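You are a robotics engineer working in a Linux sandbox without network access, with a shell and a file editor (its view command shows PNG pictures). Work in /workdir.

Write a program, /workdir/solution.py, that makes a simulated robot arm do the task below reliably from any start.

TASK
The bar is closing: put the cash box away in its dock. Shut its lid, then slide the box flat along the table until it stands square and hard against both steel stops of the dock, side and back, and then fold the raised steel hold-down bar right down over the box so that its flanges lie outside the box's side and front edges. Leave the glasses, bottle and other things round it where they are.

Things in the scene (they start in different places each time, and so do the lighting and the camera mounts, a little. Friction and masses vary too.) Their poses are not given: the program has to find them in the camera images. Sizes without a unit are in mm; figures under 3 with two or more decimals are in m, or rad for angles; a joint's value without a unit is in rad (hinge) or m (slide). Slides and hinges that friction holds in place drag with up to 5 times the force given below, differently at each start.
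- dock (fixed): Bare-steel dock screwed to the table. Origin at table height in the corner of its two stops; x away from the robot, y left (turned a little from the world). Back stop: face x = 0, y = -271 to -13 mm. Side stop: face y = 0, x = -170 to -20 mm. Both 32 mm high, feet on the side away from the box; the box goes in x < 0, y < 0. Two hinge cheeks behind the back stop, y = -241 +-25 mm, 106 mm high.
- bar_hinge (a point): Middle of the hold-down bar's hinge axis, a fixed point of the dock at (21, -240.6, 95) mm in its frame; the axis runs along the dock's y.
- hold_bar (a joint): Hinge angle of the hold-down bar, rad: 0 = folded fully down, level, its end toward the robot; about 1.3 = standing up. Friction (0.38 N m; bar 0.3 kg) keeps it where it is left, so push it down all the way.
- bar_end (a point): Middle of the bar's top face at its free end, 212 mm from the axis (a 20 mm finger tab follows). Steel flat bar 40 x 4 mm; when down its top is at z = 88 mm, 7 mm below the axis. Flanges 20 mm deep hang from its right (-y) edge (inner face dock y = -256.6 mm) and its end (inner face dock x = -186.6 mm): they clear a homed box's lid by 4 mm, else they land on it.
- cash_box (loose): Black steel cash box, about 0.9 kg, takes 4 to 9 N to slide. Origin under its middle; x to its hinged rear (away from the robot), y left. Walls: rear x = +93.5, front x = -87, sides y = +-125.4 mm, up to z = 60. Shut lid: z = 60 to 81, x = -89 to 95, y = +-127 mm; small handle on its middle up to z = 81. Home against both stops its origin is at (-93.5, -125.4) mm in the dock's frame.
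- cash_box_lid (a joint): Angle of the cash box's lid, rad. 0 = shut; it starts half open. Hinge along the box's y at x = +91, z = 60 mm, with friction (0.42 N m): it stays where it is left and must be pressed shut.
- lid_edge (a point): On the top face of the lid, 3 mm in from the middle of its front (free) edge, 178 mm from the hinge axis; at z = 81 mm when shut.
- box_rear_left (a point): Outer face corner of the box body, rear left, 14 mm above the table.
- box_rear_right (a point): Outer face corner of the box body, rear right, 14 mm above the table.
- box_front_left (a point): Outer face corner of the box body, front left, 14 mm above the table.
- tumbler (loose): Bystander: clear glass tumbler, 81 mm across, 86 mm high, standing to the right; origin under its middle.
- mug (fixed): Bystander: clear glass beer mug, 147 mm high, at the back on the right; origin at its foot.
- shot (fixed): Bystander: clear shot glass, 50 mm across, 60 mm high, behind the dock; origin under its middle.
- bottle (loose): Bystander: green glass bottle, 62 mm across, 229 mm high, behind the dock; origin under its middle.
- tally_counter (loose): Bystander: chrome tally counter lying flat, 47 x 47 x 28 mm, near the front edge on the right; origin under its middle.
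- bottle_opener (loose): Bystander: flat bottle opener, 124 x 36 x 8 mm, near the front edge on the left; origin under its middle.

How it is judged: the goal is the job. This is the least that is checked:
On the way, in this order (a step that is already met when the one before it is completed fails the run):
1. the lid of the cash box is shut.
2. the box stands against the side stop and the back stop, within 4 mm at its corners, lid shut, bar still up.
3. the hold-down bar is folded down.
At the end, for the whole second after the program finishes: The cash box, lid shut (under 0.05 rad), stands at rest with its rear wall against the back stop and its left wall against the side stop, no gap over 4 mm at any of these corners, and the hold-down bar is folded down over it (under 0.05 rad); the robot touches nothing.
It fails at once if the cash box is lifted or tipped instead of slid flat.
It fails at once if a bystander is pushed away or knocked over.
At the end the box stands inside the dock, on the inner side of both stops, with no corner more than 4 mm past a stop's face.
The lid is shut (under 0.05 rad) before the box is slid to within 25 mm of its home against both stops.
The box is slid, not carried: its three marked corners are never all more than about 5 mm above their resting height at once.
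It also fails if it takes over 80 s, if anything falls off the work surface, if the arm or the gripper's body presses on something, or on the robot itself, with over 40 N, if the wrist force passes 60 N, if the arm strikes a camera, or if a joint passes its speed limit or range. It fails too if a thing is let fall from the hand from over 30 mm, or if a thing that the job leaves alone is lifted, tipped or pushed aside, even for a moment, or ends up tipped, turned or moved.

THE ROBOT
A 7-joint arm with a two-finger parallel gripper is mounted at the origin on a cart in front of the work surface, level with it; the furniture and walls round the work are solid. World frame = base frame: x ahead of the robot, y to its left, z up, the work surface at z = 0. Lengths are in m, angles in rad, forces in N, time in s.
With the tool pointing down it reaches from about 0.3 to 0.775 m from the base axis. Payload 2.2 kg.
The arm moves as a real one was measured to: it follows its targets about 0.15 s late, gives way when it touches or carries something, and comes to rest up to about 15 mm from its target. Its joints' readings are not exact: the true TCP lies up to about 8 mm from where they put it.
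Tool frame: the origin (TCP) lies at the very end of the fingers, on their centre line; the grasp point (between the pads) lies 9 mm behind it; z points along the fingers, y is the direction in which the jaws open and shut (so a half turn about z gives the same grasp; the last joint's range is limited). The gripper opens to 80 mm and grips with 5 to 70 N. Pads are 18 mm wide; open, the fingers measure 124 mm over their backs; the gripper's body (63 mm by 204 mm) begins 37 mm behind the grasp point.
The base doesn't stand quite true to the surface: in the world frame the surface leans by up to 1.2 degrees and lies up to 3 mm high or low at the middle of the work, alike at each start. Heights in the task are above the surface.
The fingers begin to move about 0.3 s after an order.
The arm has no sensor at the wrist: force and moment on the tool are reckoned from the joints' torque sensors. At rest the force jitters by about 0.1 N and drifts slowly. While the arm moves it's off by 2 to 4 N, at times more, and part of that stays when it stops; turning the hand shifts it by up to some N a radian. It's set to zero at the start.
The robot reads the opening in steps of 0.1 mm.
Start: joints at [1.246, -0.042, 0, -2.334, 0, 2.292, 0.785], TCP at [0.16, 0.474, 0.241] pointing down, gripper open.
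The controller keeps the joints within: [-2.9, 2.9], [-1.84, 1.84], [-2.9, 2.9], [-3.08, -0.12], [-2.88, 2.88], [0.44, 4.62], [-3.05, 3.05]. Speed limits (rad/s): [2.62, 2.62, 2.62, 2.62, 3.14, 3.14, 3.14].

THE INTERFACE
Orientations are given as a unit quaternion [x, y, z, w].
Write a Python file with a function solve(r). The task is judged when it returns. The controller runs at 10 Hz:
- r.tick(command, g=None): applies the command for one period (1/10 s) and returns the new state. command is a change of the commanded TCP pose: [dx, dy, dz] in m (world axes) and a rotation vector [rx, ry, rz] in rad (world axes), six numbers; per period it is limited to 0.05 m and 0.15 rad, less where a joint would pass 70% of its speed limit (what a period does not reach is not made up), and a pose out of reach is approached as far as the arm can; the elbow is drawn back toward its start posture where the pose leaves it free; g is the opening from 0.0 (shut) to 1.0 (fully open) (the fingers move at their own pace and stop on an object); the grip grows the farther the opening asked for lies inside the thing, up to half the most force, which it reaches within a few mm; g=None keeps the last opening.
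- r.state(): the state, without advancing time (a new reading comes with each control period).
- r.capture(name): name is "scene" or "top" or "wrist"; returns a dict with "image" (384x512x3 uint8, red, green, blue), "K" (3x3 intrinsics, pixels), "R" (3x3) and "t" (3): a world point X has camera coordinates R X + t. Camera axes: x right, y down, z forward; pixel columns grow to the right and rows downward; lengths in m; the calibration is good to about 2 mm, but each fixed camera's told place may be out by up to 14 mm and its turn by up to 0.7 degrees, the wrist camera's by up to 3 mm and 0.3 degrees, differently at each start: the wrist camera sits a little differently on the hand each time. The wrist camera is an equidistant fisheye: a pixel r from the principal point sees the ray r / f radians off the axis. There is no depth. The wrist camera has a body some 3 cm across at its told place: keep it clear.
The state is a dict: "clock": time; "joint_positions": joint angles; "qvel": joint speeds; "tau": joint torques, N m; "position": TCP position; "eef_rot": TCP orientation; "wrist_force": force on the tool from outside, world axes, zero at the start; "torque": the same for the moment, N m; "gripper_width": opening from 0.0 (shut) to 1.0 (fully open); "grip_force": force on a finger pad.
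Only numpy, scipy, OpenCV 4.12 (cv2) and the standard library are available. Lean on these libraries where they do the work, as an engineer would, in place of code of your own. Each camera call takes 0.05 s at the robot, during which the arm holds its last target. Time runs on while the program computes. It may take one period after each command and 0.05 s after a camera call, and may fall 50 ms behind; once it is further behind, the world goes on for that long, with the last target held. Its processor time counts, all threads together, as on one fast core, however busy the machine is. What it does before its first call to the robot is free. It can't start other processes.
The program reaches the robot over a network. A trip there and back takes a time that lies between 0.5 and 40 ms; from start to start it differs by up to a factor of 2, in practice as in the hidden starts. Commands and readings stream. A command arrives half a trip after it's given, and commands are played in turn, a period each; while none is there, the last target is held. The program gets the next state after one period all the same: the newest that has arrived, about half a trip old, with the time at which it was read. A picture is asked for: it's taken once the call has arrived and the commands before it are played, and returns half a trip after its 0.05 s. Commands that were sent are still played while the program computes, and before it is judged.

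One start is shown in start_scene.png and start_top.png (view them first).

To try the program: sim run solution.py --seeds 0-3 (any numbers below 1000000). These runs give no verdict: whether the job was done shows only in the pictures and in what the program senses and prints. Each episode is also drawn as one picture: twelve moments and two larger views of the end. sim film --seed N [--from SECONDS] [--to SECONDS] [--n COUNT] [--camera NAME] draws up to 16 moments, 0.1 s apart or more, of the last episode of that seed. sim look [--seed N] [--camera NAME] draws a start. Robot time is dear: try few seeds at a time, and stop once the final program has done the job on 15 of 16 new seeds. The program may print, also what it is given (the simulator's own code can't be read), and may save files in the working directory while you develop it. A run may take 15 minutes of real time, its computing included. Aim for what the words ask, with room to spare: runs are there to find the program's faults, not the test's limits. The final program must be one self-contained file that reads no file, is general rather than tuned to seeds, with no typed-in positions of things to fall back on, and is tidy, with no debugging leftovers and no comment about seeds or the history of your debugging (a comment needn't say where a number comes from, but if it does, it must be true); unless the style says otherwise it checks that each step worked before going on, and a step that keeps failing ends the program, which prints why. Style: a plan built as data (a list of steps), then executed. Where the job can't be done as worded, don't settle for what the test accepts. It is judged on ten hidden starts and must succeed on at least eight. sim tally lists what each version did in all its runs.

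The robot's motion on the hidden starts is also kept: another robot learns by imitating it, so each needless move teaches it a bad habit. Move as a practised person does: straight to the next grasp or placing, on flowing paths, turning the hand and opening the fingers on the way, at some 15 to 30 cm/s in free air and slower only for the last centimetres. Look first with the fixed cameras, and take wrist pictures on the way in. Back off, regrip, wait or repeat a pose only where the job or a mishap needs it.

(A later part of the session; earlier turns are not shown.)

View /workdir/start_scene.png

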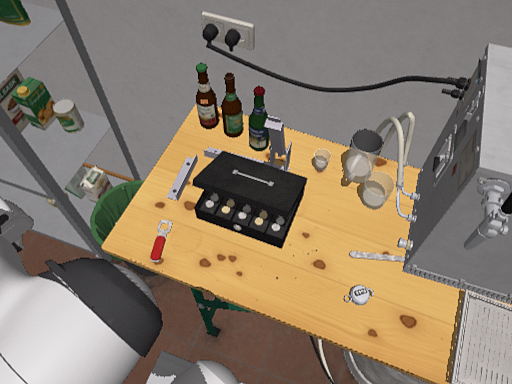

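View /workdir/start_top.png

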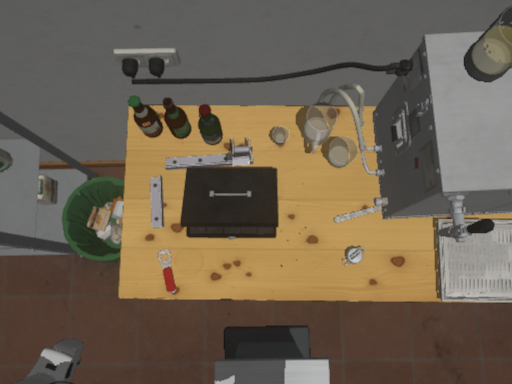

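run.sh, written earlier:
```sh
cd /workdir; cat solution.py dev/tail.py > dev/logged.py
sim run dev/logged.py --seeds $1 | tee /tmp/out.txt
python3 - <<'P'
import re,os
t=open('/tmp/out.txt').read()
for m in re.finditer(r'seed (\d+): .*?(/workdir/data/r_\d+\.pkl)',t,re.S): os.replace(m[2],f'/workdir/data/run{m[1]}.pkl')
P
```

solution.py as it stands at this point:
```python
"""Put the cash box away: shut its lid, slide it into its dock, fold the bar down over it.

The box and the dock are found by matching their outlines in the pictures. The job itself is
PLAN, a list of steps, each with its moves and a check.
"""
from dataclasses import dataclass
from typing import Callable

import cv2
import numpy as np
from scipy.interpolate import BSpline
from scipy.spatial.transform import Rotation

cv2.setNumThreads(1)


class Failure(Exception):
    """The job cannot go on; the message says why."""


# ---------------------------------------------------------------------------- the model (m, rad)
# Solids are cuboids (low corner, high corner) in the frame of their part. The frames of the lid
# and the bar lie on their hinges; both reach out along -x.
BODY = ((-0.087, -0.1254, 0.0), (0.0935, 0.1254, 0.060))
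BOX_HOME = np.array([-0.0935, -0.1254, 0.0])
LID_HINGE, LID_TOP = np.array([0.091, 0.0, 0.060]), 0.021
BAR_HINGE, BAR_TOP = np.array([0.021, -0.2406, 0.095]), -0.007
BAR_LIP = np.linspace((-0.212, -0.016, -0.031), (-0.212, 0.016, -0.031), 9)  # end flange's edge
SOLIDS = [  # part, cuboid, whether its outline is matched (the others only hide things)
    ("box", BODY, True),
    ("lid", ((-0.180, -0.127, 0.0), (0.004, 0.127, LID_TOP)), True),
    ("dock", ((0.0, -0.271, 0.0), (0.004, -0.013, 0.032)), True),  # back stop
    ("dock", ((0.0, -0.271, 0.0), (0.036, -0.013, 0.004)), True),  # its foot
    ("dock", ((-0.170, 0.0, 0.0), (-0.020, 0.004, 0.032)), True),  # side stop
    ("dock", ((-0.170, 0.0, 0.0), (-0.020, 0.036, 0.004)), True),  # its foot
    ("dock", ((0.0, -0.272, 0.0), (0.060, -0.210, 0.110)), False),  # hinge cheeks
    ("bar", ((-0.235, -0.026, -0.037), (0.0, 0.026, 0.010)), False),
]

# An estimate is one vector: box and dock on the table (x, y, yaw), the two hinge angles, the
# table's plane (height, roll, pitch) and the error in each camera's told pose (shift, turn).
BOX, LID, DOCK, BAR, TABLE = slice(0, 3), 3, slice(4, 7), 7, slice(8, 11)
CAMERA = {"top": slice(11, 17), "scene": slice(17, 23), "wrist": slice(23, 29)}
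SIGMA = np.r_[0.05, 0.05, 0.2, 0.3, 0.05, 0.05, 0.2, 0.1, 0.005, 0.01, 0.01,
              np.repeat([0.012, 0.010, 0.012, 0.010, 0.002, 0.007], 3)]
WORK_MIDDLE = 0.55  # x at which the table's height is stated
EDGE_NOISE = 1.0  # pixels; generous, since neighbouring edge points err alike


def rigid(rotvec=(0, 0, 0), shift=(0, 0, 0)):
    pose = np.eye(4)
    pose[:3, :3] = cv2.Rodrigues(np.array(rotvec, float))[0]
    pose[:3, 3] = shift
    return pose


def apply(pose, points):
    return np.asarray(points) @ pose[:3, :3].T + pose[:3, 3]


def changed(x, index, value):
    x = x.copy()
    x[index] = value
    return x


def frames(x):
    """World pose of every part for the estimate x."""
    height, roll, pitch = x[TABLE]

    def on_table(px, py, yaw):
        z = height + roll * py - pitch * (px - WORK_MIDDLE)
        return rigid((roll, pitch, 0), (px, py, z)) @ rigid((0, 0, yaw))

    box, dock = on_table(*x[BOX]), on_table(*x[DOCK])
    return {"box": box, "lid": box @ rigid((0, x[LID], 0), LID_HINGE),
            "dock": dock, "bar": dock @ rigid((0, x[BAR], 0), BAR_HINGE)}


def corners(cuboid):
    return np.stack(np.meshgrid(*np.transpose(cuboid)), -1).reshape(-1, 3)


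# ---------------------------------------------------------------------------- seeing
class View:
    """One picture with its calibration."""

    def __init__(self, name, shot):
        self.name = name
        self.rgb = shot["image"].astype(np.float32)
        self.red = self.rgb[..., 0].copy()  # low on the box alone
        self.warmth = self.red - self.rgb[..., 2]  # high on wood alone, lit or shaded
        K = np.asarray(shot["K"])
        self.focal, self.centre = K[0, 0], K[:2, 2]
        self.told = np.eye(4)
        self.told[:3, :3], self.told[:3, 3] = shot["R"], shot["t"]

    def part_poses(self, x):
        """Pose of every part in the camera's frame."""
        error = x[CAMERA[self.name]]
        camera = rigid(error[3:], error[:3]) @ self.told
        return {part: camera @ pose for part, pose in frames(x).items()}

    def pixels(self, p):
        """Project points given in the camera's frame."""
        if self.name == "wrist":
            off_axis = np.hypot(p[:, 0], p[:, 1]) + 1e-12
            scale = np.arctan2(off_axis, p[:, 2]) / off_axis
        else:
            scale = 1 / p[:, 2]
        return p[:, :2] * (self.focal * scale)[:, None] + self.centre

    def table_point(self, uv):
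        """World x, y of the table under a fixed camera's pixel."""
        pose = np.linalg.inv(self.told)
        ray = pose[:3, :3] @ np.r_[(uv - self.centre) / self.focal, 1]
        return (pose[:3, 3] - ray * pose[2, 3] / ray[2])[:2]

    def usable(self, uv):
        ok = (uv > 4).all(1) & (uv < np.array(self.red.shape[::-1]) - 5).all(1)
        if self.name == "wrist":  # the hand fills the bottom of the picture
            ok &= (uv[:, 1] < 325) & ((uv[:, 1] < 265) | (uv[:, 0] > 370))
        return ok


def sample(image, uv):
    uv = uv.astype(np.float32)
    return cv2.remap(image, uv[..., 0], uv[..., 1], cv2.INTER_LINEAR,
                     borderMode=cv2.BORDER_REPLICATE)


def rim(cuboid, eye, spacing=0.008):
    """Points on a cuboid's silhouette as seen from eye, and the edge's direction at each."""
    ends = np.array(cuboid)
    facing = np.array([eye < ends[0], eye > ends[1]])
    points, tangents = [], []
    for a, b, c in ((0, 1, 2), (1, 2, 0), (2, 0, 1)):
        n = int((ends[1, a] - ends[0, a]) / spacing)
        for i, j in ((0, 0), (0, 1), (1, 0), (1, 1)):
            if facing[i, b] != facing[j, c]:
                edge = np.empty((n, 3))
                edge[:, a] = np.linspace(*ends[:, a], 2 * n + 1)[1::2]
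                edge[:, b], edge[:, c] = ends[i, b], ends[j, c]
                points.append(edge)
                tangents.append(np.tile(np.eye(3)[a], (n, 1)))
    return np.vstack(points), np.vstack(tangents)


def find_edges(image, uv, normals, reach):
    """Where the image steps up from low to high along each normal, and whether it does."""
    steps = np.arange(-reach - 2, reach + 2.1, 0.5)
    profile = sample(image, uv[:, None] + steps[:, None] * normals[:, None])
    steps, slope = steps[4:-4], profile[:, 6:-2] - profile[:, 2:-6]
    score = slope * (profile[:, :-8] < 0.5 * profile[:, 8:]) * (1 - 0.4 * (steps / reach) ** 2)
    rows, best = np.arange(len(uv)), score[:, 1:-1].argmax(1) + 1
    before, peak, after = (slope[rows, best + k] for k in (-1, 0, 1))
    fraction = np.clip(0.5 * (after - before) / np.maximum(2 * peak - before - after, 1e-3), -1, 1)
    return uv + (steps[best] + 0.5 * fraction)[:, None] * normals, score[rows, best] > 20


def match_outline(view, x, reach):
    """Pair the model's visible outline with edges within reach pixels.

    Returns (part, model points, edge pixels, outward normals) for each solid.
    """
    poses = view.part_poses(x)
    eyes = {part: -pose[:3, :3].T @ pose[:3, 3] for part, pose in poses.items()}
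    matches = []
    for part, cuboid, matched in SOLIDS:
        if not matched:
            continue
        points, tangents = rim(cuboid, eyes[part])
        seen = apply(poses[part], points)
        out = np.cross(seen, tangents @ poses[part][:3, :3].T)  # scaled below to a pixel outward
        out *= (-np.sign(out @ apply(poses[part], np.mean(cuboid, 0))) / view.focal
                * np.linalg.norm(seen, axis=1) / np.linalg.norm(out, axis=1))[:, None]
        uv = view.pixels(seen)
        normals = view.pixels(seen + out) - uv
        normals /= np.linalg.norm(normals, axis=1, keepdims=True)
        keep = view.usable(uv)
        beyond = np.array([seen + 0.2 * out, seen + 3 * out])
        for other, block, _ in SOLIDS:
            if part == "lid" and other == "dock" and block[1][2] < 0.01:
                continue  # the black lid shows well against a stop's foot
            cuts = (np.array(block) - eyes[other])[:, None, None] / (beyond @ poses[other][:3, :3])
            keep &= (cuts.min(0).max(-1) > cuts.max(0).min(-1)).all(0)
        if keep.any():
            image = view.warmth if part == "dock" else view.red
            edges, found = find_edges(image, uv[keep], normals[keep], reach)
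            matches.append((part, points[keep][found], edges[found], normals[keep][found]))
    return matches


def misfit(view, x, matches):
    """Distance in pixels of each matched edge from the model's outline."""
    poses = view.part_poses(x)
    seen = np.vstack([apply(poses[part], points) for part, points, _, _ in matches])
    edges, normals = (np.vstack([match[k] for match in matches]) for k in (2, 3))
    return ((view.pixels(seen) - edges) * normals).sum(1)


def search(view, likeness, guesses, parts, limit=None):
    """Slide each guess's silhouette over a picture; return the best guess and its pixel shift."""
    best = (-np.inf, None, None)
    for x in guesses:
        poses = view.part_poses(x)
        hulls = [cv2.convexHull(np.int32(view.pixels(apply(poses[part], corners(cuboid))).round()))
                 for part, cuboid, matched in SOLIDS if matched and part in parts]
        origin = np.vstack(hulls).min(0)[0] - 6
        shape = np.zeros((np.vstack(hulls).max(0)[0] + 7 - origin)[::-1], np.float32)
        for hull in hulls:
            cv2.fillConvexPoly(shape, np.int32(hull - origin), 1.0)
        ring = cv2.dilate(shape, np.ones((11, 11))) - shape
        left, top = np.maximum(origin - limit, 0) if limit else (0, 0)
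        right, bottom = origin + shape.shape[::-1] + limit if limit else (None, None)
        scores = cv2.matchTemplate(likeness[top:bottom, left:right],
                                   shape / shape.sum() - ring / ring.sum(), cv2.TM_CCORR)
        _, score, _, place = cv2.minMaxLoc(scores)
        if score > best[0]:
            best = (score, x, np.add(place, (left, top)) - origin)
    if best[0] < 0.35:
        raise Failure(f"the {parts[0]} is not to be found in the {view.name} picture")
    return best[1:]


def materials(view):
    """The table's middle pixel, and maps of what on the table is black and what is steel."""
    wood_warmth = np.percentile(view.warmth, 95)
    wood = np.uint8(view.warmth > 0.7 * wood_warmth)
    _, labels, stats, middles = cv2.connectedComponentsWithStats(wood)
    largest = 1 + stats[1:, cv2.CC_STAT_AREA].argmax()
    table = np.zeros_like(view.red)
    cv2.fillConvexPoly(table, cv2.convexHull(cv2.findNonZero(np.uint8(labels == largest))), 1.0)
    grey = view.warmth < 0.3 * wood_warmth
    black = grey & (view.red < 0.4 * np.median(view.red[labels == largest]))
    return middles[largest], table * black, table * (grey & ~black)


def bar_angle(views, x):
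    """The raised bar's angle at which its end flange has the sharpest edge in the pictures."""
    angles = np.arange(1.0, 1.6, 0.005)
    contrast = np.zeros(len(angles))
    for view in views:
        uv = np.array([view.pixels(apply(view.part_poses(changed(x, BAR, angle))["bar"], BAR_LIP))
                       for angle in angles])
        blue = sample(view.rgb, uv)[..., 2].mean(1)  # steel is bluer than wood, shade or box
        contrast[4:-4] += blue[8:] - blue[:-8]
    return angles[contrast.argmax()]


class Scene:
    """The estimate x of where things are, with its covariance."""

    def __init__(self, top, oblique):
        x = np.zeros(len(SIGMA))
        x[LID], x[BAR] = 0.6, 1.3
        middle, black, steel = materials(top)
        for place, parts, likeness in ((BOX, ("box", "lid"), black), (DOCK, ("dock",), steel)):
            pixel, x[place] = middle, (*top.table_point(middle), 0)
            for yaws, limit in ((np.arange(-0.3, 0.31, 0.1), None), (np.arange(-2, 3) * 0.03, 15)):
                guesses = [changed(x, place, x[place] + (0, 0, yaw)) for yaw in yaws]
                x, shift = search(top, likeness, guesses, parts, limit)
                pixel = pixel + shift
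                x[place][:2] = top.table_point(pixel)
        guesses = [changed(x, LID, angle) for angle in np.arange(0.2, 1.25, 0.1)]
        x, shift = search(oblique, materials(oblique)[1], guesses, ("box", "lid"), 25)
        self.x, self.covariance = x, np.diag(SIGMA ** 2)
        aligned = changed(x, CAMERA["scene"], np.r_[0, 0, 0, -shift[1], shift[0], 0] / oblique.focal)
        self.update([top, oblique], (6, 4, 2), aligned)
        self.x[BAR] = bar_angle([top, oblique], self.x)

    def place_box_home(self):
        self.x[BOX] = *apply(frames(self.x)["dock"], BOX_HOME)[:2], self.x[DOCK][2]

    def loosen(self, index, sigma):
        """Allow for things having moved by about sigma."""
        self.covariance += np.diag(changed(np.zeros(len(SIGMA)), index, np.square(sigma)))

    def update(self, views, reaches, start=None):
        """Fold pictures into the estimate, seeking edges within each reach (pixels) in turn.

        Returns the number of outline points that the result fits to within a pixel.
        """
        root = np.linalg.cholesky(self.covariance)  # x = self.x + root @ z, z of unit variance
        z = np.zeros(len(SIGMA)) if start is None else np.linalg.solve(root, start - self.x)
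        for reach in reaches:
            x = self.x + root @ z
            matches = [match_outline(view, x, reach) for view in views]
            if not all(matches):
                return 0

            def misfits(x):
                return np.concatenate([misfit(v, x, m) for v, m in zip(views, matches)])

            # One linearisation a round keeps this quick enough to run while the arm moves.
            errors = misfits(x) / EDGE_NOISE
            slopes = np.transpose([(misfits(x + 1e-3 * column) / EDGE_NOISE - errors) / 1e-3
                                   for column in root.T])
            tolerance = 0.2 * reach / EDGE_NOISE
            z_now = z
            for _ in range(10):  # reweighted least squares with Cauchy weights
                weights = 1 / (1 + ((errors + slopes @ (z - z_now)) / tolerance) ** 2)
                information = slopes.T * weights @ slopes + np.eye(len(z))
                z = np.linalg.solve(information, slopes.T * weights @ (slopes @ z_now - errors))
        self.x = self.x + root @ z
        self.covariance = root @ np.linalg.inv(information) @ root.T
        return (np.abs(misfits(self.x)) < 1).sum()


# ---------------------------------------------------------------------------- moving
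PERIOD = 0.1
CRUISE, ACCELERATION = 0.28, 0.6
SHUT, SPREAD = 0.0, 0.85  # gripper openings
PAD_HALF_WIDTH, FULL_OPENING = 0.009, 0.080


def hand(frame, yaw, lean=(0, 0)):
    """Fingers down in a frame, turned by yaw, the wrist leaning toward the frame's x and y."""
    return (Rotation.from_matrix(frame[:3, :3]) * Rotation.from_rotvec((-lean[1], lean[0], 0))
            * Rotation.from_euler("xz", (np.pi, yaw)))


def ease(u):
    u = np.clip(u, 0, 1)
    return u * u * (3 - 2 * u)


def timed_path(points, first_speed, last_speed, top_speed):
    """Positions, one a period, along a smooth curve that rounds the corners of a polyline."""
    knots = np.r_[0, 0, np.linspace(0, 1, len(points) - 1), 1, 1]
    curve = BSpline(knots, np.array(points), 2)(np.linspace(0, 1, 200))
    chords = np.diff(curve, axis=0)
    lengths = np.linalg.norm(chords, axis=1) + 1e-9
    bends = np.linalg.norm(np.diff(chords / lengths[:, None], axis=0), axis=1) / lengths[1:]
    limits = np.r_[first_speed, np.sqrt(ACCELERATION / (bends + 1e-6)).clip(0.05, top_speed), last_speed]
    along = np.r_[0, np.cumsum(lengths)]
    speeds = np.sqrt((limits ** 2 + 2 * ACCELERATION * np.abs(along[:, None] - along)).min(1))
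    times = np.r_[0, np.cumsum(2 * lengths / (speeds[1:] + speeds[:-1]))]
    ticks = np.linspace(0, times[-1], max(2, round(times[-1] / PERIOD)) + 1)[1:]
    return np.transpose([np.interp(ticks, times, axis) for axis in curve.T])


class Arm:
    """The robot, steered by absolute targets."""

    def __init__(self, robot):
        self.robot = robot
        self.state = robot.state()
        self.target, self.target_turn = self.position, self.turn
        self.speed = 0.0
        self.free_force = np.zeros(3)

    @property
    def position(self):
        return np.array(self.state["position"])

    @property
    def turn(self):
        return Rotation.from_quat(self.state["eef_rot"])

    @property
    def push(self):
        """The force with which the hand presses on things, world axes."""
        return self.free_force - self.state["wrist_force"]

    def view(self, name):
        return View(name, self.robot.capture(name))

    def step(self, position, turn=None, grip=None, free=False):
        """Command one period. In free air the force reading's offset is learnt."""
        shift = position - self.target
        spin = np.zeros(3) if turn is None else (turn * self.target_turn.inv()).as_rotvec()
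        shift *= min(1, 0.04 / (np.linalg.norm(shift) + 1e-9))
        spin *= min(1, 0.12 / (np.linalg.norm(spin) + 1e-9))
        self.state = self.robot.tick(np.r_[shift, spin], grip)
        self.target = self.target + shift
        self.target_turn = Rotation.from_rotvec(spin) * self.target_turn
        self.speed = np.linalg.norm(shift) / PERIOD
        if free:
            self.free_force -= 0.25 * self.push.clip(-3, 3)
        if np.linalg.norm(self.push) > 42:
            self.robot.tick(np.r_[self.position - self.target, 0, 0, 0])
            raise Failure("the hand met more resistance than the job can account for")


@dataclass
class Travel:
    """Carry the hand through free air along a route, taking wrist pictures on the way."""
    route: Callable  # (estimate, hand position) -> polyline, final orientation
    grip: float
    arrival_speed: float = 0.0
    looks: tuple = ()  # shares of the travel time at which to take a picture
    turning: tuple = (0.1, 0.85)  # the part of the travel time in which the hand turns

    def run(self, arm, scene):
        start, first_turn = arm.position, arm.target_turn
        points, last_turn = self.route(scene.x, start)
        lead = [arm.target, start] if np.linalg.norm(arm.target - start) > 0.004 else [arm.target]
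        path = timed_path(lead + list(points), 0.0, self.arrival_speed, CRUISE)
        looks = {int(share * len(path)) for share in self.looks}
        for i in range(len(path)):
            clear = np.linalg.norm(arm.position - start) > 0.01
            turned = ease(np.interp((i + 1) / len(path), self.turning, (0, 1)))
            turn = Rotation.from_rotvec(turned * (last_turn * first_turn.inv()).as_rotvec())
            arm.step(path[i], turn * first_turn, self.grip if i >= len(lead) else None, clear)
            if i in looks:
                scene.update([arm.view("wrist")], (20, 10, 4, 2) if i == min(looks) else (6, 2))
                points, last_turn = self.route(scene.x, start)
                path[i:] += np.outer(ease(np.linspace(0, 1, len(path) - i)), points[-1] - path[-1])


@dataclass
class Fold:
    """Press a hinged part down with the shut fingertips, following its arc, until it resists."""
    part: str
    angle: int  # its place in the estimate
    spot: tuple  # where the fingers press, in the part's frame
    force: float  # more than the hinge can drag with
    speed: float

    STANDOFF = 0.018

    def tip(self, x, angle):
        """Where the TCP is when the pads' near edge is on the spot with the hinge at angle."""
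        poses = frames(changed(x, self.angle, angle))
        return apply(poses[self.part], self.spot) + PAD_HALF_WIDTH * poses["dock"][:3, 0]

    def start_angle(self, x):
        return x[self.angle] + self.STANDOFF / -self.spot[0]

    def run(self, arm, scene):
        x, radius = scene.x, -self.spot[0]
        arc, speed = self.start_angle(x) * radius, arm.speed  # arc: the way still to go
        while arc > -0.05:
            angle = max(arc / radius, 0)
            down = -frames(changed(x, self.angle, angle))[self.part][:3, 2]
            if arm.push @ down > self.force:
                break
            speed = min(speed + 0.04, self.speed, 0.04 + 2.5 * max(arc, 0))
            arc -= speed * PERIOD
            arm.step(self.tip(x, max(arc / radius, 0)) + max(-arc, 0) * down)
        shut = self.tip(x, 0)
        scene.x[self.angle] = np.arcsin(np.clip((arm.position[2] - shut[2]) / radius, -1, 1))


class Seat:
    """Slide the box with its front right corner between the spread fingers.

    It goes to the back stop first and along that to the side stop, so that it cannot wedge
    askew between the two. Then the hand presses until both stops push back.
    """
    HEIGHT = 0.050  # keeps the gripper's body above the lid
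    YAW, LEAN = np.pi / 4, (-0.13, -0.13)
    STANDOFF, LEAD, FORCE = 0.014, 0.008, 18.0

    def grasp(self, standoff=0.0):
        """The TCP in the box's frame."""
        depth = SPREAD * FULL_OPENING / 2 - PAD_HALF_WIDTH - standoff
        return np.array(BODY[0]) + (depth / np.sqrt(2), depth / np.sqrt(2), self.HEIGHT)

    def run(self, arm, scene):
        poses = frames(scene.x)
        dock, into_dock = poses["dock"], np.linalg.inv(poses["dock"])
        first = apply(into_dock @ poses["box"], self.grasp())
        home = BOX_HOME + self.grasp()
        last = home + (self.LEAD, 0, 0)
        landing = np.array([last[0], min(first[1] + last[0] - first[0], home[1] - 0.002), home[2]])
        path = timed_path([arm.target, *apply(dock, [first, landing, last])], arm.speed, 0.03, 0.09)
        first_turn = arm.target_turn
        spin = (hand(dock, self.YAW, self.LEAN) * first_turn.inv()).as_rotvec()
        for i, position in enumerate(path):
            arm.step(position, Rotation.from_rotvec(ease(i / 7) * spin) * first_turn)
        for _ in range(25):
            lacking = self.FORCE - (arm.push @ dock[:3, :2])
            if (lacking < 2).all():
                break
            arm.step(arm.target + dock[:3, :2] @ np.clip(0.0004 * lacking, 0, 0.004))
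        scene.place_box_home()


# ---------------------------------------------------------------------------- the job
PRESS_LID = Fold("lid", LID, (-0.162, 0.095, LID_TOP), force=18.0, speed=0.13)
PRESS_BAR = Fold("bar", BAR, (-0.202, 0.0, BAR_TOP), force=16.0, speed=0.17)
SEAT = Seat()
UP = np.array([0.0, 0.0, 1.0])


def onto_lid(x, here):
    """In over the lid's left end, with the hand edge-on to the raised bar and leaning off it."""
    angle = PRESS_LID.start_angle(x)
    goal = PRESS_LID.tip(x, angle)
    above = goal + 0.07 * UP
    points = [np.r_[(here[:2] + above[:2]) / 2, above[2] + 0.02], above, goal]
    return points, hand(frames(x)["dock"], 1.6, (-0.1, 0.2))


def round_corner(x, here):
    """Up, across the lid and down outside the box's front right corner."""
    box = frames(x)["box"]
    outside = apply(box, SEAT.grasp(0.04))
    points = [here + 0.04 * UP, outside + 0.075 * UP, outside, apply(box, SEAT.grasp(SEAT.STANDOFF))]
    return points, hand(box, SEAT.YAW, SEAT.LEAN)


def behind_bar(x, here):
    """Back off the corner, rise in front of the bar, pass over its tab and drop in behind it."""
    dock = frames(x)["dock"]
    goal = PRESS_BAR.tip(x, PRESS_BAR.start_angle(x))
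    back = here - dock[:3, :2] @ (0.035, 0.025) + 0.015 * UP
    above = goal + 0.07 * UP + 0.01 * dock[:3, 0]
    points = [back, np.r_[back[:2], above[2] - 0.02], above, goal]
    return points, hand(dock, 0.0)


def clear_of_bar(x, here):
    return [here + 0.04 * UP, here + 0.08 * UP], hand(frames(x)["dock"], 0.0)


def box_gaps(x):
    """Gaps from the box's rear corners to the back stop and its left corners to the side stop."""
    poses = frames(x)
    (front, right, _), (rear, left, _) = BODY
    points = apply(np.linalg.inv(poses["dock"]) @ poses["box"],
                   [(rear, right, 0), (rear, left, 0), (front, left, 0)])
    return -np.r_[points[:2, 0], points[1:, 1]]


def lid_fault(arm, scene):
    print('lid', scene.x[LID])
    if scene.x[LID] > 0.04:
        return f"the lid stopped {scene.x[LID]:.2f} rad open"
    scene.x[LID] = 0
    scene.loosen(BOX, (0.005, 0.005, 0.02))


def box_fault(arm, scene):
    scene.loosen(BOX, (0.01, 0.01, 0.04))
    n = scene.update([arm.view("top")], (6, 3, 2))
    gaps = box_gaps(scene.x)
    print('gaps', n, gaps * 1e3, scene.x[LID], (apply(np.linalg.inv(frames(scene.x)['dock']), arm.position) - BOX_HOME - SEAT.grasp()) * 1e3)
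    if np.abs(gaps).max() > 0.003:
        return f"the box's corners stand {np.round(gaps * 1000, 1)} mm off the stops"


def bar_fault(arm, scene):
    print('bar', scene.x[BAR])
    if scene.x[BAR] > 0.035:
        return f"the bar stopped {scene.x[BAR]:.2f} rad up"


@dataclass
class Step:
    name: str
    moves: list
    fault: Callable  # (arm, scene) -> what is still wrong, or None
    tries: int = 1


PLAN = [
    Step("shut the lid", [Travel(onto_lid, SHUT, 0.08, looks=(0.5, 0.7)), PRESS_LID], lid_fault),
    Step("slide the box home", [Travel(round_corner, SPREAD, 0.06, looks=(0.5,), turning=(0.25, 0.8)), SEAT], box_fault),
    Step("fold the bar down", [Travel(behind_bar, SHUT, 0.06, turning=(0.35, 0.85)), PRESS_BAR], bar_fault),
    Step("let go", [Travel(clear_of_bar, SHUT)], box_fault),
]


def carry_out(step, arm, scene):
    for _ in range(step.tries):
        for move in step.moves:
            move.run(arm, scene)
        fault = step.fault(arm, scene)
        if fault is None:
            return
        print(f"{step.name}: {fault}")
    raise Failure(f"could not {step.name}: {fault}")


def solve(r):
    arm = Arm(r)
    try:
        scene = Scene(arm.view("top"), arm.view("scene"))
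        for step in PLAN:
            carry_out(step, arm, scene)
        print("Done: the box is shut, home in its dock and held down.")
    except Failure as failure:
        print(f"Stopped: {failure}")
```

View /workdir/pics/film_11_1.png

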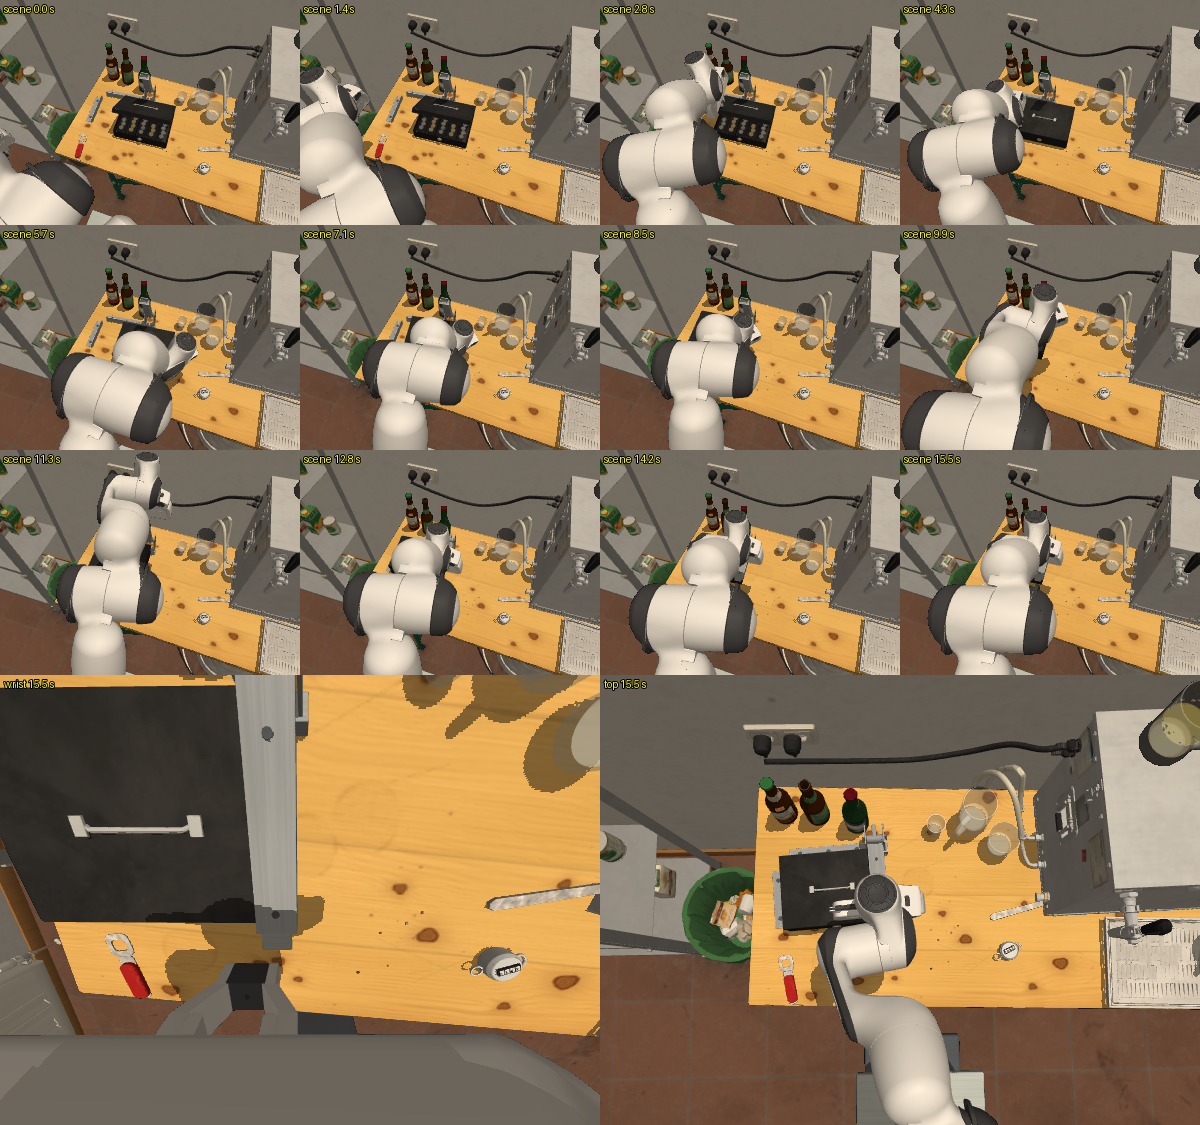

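```bash
cd /workdir; python3 - <<'E'
s=open('solution.py').read()
s=s[:s.index("# ---------------------------------------------------------------------------- moving")]
s=s.replace('''    def place_box_home(self):
        self.x[BOX] = *apply(frames(self.x)["dock"], BOX_HOME)[:2], self.x[DOCK][2]

''','')
s=s.replace('''        aligned = changed(x, CAMERA["scene"], np.r_[0, 0, 0, -shift[1], shift[0], 0] / oblique.focal)
        self.update([top, oblique], (6, 4, 2), aligned)
''','''        camera_turn = np.r_[0, 0, 0, -shift[1], shift[0], 0] / oblique.focal
        if self.update([top, oblique], (6, 4, 2), changed(x, CAMERA["scene"], camera_turn)) < 200:
            raise Failure("the outlines of the box and the dock do not fit the pictures")
''')
s=s.replace('''            if not all(matches):
                return 0
''','''            if not all(matches):
                return 0
''').replace('''            matches.append((part, points[keep][found], edges[found], normals[keep][found]))''','''            if found.any():
                matches.append((part, points[keep][found], edges[found], normals[keep][found]))''')
s+='''# ---------------------------------------------------------------------------- moving
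PERIOD = 0.1
CRUISE, ACCELERATION = 0.28, 0.6
FORCE_LIMIT = 42.0
SHUT, SPREAD = 0.0, 0.85  # gripper openings
PAD_HALF_WIDTH, FULL_OPENING = 0.009, 0.080
UP = np.array([0.0, 0.0, 1.0])


def hand(frame, yaw, lean=(0, 0)):
    """Fingers down in a frame, turned by yaw, the wrist leaning toward the frame's x and y."""
    return (Rotation.from_matrix(frame[:3, :3]) * Rotation.from_rotvec((-lean[1], lean[0], 0))
            * Rotation.from_euler("xz", (np.pi, yaw)))


def ease(u):
    u = np.clip(u, 0, 1)
    return u * u * (3 - 2 * u)


def turn_between(first, last, share):
    return Rotation.from_rotvec(ease(share) * (last * first.inv()).as_rotvec()) * first


def timed_path(points, first_speed, last_speed, top_speed):
    """Positions, one a period, along a smooth curve that rounds the corners of a polyline."""
    knots = np.r_[0, 0, np.linspace(0, 1, len(points) - 1), 1, 1]
    curve = BSpline(knots, np.array(points), 2)(np.linspace(0, 1, 200))
    chords = np.diff(curve, axis=0)
    lengths = np.linalg.norm(chords, axis=1) + 1e-9
    bends = np.linalg.norm(np.diff(chords / lengths[:, None], axis=0), axis=1) / lengths[1:]
    bend_speeds = np.sqrt(ACCELERATION / (bends + 1e-6)).clip(0.05, top_speed)
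    limits = np.r_[first_speed, bend_speeds, last_speed]
    along = np.r_[0, np.cumsum(lengths)]
    speeds = np.sqrt((limits ** 2 + 2 * ACCELERATION * np.abs(along[:, None] - along)).min(1))
    times = np.r_[0, np.cumsum(2 * lengths / (speeds[1:] + speeds[:-1]))]
    ticks = np.linspace(0, times[-1], max(2, round(times[-1] / PERIOD)) + 1)[1:]
    return np.transpose([np.interp(ticks, times, axis) for axis in curve.T])


class Arm:
    """The robot, steered by absolute targets."""

    def __init__(self, robot):
        self.robot = robot
        self.state = robot.state()
        self.target, self.target_turn = self.position, Rotation.from_quat(self.state["eef_rot"])
        self.speed = 0.0  # of the target
        self.moved = np.zeros(3)  # by the hand in the last period
        self.force_offset = np.zeros(3)

    @property
    def position(self):
        return np.array(self.state["position"])

    @property
    def push(self):
        """The force with which the hand presses on things, in world axes."""
        return self.force_offset - self.state["wrist_force"]

    def view(self, name):
        return View(name, self.robot.capture(name))

    def step(self, position, turn=None, grip=None, in_free_air=False):
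        """Command one period. In free air the force reading's offset is learnt."""
        shift = position - self.target
        spin = np.zeros(3) if turn is None else (turn * self.target_turn.inv()).as_rotvec()
        shift *= min(1, 0.04 / (np.linalg.norm(shift) + 1e-9))
        spin *= min(1, 0.12 / (np.linalg.norm(spin) + 1e-9))
        before = self.position
        self.state = self.robot.tick(np.r_[shift, spin], grip)
        self.target = self.target + shift
        self.target_turn = Rotation.from_rotvec(spin) * self.target_turn
        self.speed, self.moved = np.linalg.norm(shift) / PERIOD, self.position - before
        if in_free_air:
            self.force_offset -= 0.25 * self.push.clip(-3, 3)
        if np.linalg.norm(self.push) > FORCE_LIMIT:
            raise Failure("the hand met more resistance than the job accounts for")

    def ease_off(self):
        """Stop pressing and draw back a little from whatever resists."""
        away = -0.015 * self.push / max(np.linalg.norm(self.push), 5.0)
        shift = self.position + away - self.target
        for _ in range(3):
            self.robot.tick(np.r_[shift / 3, 0, 0, 0])


@dataclass
class Travel:
    """Carry the hand through free air, taking wrist pictures and correcting the aim on the way.

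    looks, turning and grip_from are shares of the travel time.
    """
    route: Callable  # (estimate, where the hand is) -> polyline, final orientation
    grip: float
    arrival_speed: float = 0.0
    looks: tuple = ()
    turning: tuple = (0.1, 0.85)
    grip_from: float = 0.0

    def run(self, arm, scene):
        start, first_turn = arm.position, arm.target_turn
        points, last_turn = self.route(scene.x, start)
        pressing = np.linalg.norm(arm.target - start) > 0.004  # then the target lies beyond the hand
        lead_in = [arm.target, start] if pressing else [arm.target]
        path = timed_path(lead_in + points, 0.0, self.arrival_speed, CRUISE)
        looks = [int(share * len(path)) for share in self.looks]
        for i in range(len(path)):
            share = (i + 1) / len(path)
            turn = turn_between(first_turn, last_turn, np.interp(share, self.turning, (0, 1)))
            arm.step(path[i], turn, self.grip if share >= self.grip_from else None,
                     in_free_air=np.linalg.norm(arm.position - start) > 0.01)
            if i in looks:
                scene.update([arm.view("wrist")], (28, 14, 5, 2) if i == looks[0] else (12, 5, 2))
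                points, last_turn = self.route(scene.x, start)
                path[i:] += np.outer(ease(np.linspace(0, 1, len(path) - i)), points[-1] - path[-1])


@dataclass
class Fold:
    """Press a hinged part down with the shut fingertips, along its arc, until it stops them."""
    part: str
    angle: int  # its place in the estimate
    spot: tuple  # where the fingers press, in the part's frame
    force: float  # more than the hinge can drag with
    speed: float

    STANDOFF = 0.018

    def tip(self, x, angle):
        """Where the TCP is when the fingertips' near edge is on the spot, the hinge at angle."""
        poses = frames(changed(x, self.angle, angle))
        return apply(poses[self.part], self.spot) + PAD_HALF_WIDTH * poses["dock"][:3, 0]

    def start_angle(self, x):
        return x[self.angle] + self.STANDOFF / -self.spot[0]

    def run(self, arm, scene):
        x, radius = scene.x, -self.spot[0]
        to_go, speed = self.start_angle(x) * radius, arm.speed
        while to_go > -0.05:
            down = -frames(changed(x, self.angle, max(to_go / radius, 0)))[self.part][:3, 2]
            force, stalled = arm.push @ down, to_go < 0 and arm.moved @ down < 0.001
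            if force > (self.force if stalled else 30.0):
                break
            speed = min(speed + 0.04, self.speed, 0.04 + 2.5 * max(to_go, 0))
            to_go -= speed * PERIOD
            arm.step(self.tip(x, max(to_go / radius, 0)) + max(-to_go, 0) * down)
        height = arm.position[2] - self.tip(x, 0)[2]
        scene.x[self.angle] = np.arcsin(np.clip(height / radius, 0, 1))


class Seat:
    """Slide the box with its front right corner between the spread fingers.

    It goes to the back stop first and along that to the side stop, so that it does not wedge
    askew between the two. Then the hand presses until both stops push back.
    """
    HEIGHT = 0.050  # keeps the gripper's body above the lid
    YAW, LEAN = np.pi / 4, (-0.13, -0.13)
    STANDOFF = 0.014
    LEAD = 0.008  # aiming this far past the back stop holds the box against it
    SPEED, FORCE = 0.10, 15.0

    def grasp(self, standoff=0.0):
        """The TCP in the box's frame, when the pads stand off the corner by so much."""
        depth = SPREAD * FULL_OPENING / 2 - PAD_HALF_WIDTH - standoff
        return np.array(BODY[0]) + (depth / np.sqrt(2), depth / np.sqrt(2), self.HEIGHT)

    def run(self, arm, scene):
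        poses = frames(scene.x)
        dock, axes = poses["dock"], poses["dock"][:3, :2]
        first = apply(np.linalg.inv(dock) @ poses["box"], self.grasp())
        last = BOX_HOME + self.grasp() + (self.LEAD, 0, 0)
        landing = changed(last, 1, min(first[1] + last[0] - first[0], last[1] - 0.002))
        points = [arm.target, *apply(dock, [first, landing, last])]
        first_turn, square = arm.target_turn, hand(dock, self.YAW, self.LEAN)
        for i, position in enumerate(timed_path(points, arm.speed, 0.04, self.SPEED)):
            arm.step(position, turn_between(first_turn, square, i / 7))
        for _ in range(25):
            lacking = self.FORCE - arm.push @ axes
            if (lacking < 2).all() and np.linalg.norm(arm.moved) < 0.001:
                break
            arm.step(arm.target + axes @ np.clip(0.0004 * lacking, 0, 0.004), square)
        # The corner is where the fingers are; the check's picture tells how the box is turned.
        origin = arm.position - dock[:3, :3] @ self.grasp()
        scene.x[BOX] = *origin[:2], scene.x[DOCK][2]


PRESS_LID = Fold("lid", LID, (-0.162, 0.095, LID_TOP), force=15.0, speed=0.13)
PRESS_BAR = Fold("bar", BAR, (-0.206, 0.0, BAR_TOP), force=13.0, speed=0.17)
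SEAT = Seat()


# ---------------------------------------------------------------------------- routes
def onto_lid(x, here):
    """In over the lid's left end, the hand edge-on to the raised bar and leaning off it."""
    goal = PRESS_LID.tip(x, PRESS_LID.start_angle(x))
    above = goal + 0.07 * UP
    points = [np.r_[(here[:2] + above[:2]) / 2, above[2] + 0.02], above, goal]
    return points, hand(frames(x)["dock"], 1.6, (-0.1, 0.2))


def round_corner(x, here):
    """Up off the lid, across it and down outside the box's front right corner."""
    box = frames(x)["box"]
    outside = apply(box, SEAT.grasp(0.04))
    points = [outside, apply(box, SEAT.grasp(SEAT.STANDOFF))]
    if here[2] > outside[2] + 0.015:  # on a second try the hand is beside the box already
        points = [here + 0.04 * UP, outside + 0.075 * UP] + points
    return points, hand(box, SEAT.YAW, SEAT.LEAN)


def behind_bar(x, here):
    """Back off the corner, rise in front of the bar, pass over its tab and drop in behind it."""
    dock = frames(x)["dock"]
    goal = PRESS_BAR.tip(x, PRESS_BAR.start_angle(x))
    back = here - dock[:3, :2] @ (0.035, 0.025) + 0.015 * UP
    above = goal + 0.06 * UP + 0.01 * dock[:3, 0]
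    return [back, np.r_[back[:2], above[2] - 0.015], above, goal], hand(dock, 0.0)


def off_bar(x, here):
    return [here + 0.03 * UP, here + 0.06 * UP], hand(frames(x)["dock"], 0.0)


# ---------------------------------------------------------------------------- checks
# Each returns what is still wrong, or None.
def lid_fault(arm, scene):
    scene.loosen(BOX, (0.01, 0.01, 0.06))  # pressing the lid can shift the box
    if scene.x[LID] > 0.04:
        return f"the lid stopped {scene.x[LID]:.2f} rad open"
    scene.x[LID] = 0.0
    return None


def box_fault(arm, scene):
    scene.loosen(BOX, (0.005, 0.005, 0.05))
    scene.update([arm.view("top")], (6, 3, 2))
    poses = frames(scene.x)
    (front, right, _), (rear, left, _) = BODY
    points = apply(np.linalg.inv(poses["dock"]) @ poses["box"],
                   [(rear, right, 0), (rear, left, 0), (front, left, 0)])
    gaps = -np.r_[points[:2, 0], points[1:, 1]]  # two to the back stop, two to the side stop
    if np.abs(gaps).max() > 0.003:
        return f"the box's corners stand {np.round(gaps * 1000, 1)} mm off the stops"
    return None


def bar_fault(arm, scene):
    if scene.x[BAR] > 0.035:
        return f"the bar stopped {scene.x[BAR]:.2f} rad short of level"
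    return None


def final_fault(arm, scene):
    view = arm.view("wrist")
    pose = view.part_poses(scene.x)["bar"]
    on_bar = np.linspace((-0.17, 0.007, BAR_TOP), (-0.09, 0.007, BAR_TOP), 20)
    bar, lid = (np.median(sample(view.red, view.pixels(apply(pose, points))[None]))
                for points in (on_bar, on_bar + (0, 0.035, -0.007)))
    if bar < 1.3 * lid:
        return "the bar is not to be seen lying across the lid"
    return box_fault(arm, scene)


# ---------------------------------------------------------------------------- the plan
@dataclass
class Step:
    name: str
    moves: list
    fault: Callable
    tries: int = 3


PLAN = [
    Step("shut the lid",
         [Travel(onto_lid, SHUT, 0.08, looks=(0.5, 0.7)), PRESS_LID],
         lid_fault),
    Step("slide the box home",
         [Travel(round_corner, SPREAD, 0.06, looks=(0.55,), turning=(0.25, 0.8), grip_from=0.1),
          SEAT],
         box_fault),
    Step("fold the bar down",
         [Travel(behind_bar, SHUT, 0.06, turning=(0.35, 0.85), grip_from=0.3), PRESS_BAR],
         bar_fault),
    Step("leave the box locked down", [Travel(off_bar, SHUT)], final_fault, tries=1),
]


def carry_out(step, arm, scene):
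    for attempt in range(1, step.tries + 1):
        for move in step.moves:
            move.run(arm, scene)
        fault = step.fault(arm, scene)
        if fault is None:
            return
        print(f"Try {attempt} to {step.name}: {fault}.")
    raise Failure(f"could not {step.name}: {fault}")


def solve(r):
    arm = Arm(r)
    try:
        scene = Scene(arm.view("top"), arm.view("scene"))
        for step in PLAN:
            carry_out(step, arm, scene)
        print("Done: the cash box is shut, home in its dock and under the bar.")
    except Failure as failure:
        arm.ease_off()
        print(f"Stopped: {failure}.")
'''
open('solution.py','w').write(s)
t=open('dev/tail.py').read()
t=t.replace("    L['s0']",'''    def gaps(x):
        P = frames(x); (f, rr, _), (b, l, _) = BODY
        p = apply(np.linalg.inv(P["dock"]) @ P["box"], [(b, rr, 0), (b, l, 0), (f, l, 0)])
        return np.round(-np.r_[p[:2, 0], p[1:, 1]] * 1e3, 1)
    up = Scene.update; N = []
    def upd(self, *a):
        n = up(self, *a); N.append(int(n)); return n
    Scene.update = upd
    for st in PLAN:
        def wf(f):
            def g(arm, scene):
                x = scene.x.copy(); o = f(arm, scene)
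                print(f.__name__, 'lid %.3f bar %.3f' % (x[LID], x[BAR]), gaps(x), gaps(scene.x), np.round(arm.push, 1), N); N.clear(); L['x'] = scene.x.copy()
                return o
            return g
        st.fault = wf(st.fault)
    L['s0']''')
open('dev/tail.py','w').write(t)
E
bash dev/run.sh 2-7
```

```text
seed 2: stopped at 0.11 s: the program stopped with an error, or used up its computing time (0.11 s)
  peaks (forces smoothed over 0.04 s; joint_speed as a share of its limit): {'wrist_N': 0.04, 'joint_speed': 0.0}
  printed:
    Traceback (most recent call last):
      File "/workdir/dev/logged.py", line 654, in solve
        try: _solve(W())
             ~~~~~~^^^^^
      File "/workdir/dev/logged.py", line 615, in solve
        carry_out(step, arm, scene)
        ~~~~~~~~~^^^^^^^^^^^^^^^^^^
      File "/workdir/dev/logged.py", line 602, in carry_out
        move.run(arm, scene)
        ~~~~~~~~^^^^^^^^^^^^
      File "/workdir/dev/logged.py", line 634, in run
        L['marks'].append((len(L['ticks']), name, scene.x.copy(), arm.free_force.copy())); f(self, arm, scene)
                                                                  ^^^^^^^^^^^^^^
    AttributeError: 'Arm' object has no attribute 'free_force'
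    /workdir/data/r_57623383.pkl
seed 3: stopped at 0.11 s: the program stopped with an error, or used up its computing time (0.11 s)
  peaks (forces smoothed over 0.04 s; joint_speed as a share of its limit): {'wrist_N': 0.04, 'joint_speed': 0.0}
  printed:
    Traceback (most recent call last):
      File "/workdir/dev/logged.py", line 654, in solve
        try: _solve(W())
             ~~~~~~^^^^^
      File "/workdir/dev/logged.py", line 615, in solve
        carry_out(step, arm, scene)
        ~~~~~~~~~^^^^^^^^^^^^^^^^^^
      File "/workdir/dev/logged.py", line 602, in carry_out
        move.run(arm, scene)
        ~~~~~~~~^^^^^^^^^^^^
      File "/workdir/dev/logged.py", line 634, in run
        L['marks'].append((len(L['ticks']), name, scene.x.copy(), arm.free_force.copy())); f(self, arm, scene)
                                                                  ^^^^^^^^^^^^^^
    AttributeError: 'Arm' object has no attribute 'free_force'
    /workdir/data/r_56327461.pkl
seed 4: stopped at 0.12 s: the program stopped with an error, or used up its computing time (0.12 s)
  peaks (forces smoothed over 0.04 s; joint_speed as a share of its limit): {'wrist_N': 0.04, 'joint_speed': 0.0}
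  printed:
    Traceback (most recent call last):
      File "/workdir/dev/logged.py", line 654, in solve
        try: _solve(W())
             ~~~~~~^^^^^
      File "/workdir/dev/logged.py", line 615, in solve
        carry_out(step, arm, scene)
        ~~~~~~~~~^^^^^^^^^^^^^^^^^^
      File "/workdir/dev/logged.py", line 602, in carry_out
        move.run(arm, scene)
        ~~~~~~~~^^^^^^^^^^^^
      File "/workdir/dev/logged.py", line 634, in run
        L['marks'].append((len(L['ticks']), name, scene.x.copy(), arm.free_force.copy())); f(self, arm, scene)
                                                                  ^^^^^^^^^^^^^^
    AttributeError: 'Arm' object has no attribute 'free_force'
    /workdir/data/r_56689114.pkl
seed 5: stopped at 0.12 s: the program stopped with an error, or used up its computing time (0.12 s)
  peaks (forces smoothed over 0.04 s; joint_speed as a share of its limit): {'wrist_N': 0.04, 'joint_speed': 0.0}
  printed:
    Traceback (most recent call last):
      File "/workdir/dev/logged.py", line 654, in solve
        try: _solve(W())
             ~~~~~~^^^^^
      File "/workdir/dev/logged.py", line 615, in solve
        carry_out(step, arm, scene)
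        ~~~~~~~~~^^^^^^^^^^^^^^^^^^
      File "/workdir/dev/logged.py", line 602, in carry_out
        move.run(arm, scene)
        ~~~~~~~~^^^^^^^^^^^^
      File "/workdir/dev/logged.py", line 634, in run
        L['marks'].append((len(L['ticks']), name, scene.x.copy(), arm.free_force.copy())); f(self, arm, scene)
                                                                  ^^^^^^^^^^^^^^
    AttributeError: 'Arm' object has no attribute 'free_force'
    /workdir/data/r_55063382.pkl
seed 6: stopped at 0.12 s: the program stopped with an error, or used up its computing time (0.12 s)
  peaks (forces smoothed over 0.04 s; joint_speed as a share of its limit): {'wrist_N': 0.04, 'joint_speed': 0.0}
  printed:
    Traceback (most recent call last):
      File "/workdir/dev/logged.py", line 654, in solve
        try: _solve(W())
             ~~~~~~^^^^^
      File "/workdir/dev/logged.py", line 615, in solve
        carry_out(step, arm, scene)
        ~~~~~~~~~^^^^^^^^^^^^^^^^^^
      File "/workdir/dev/logged.py", line 602, in carry_out
        move.run(arm, scene)
        ~~~~~~~~^^^^^^^^^^^^
      File "/workdir/dev/logged.py", line 634, in run
        L['marks'].append((len(L['ticks']), name, scene.x.copy(), arm.free_force.copy())); f(self, arm, scene)
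                                                                  ^^^^^^^^^^^^^^
    AttributeError: 'Arm' object has no attribute 'free_force'
    /workdir/data/r_50565474.pkl
seed 7: stopped at 0.12 s: the program stopped with an error, or used up its computing time (0.12 s)
  peaks (forces smoothed over 0.04 s; joint_speed as a share of its limit): {'wrist_N': 0.04, 'joint_speed': 0.0}
  printed:
    Traceback (most recent call last):
      File "/workdir/dev/logged.py", line 654, in solve
        try: _solve(W())
             ~~~~~~^^^^^
      File "/workdir/dev/logged.py", line 615, in solve
        carry_out(step, arm, scene)
        ~~~~~~~~~^^^^^^^^^^^^^^^^^^
      File "/workdir/dev/logged.py", line 602, in carry_out
        move.run(arm, scene)
        ~~~~~~~~^^^^^^^^^^^^
      File "/workdir/dev/logged.py", line 634, in run
        L['marks'].append((len(L['ticks']), name, scene.x.copy(), arm.free_force.copy())); f(self, arm, scene)
                                                                  ^^^^^^^^^^^^^^
    AttributeError: 'Arm' object has no attribute 'free_force'
    /workdir/data/r_48673243.pkl
6 run
```

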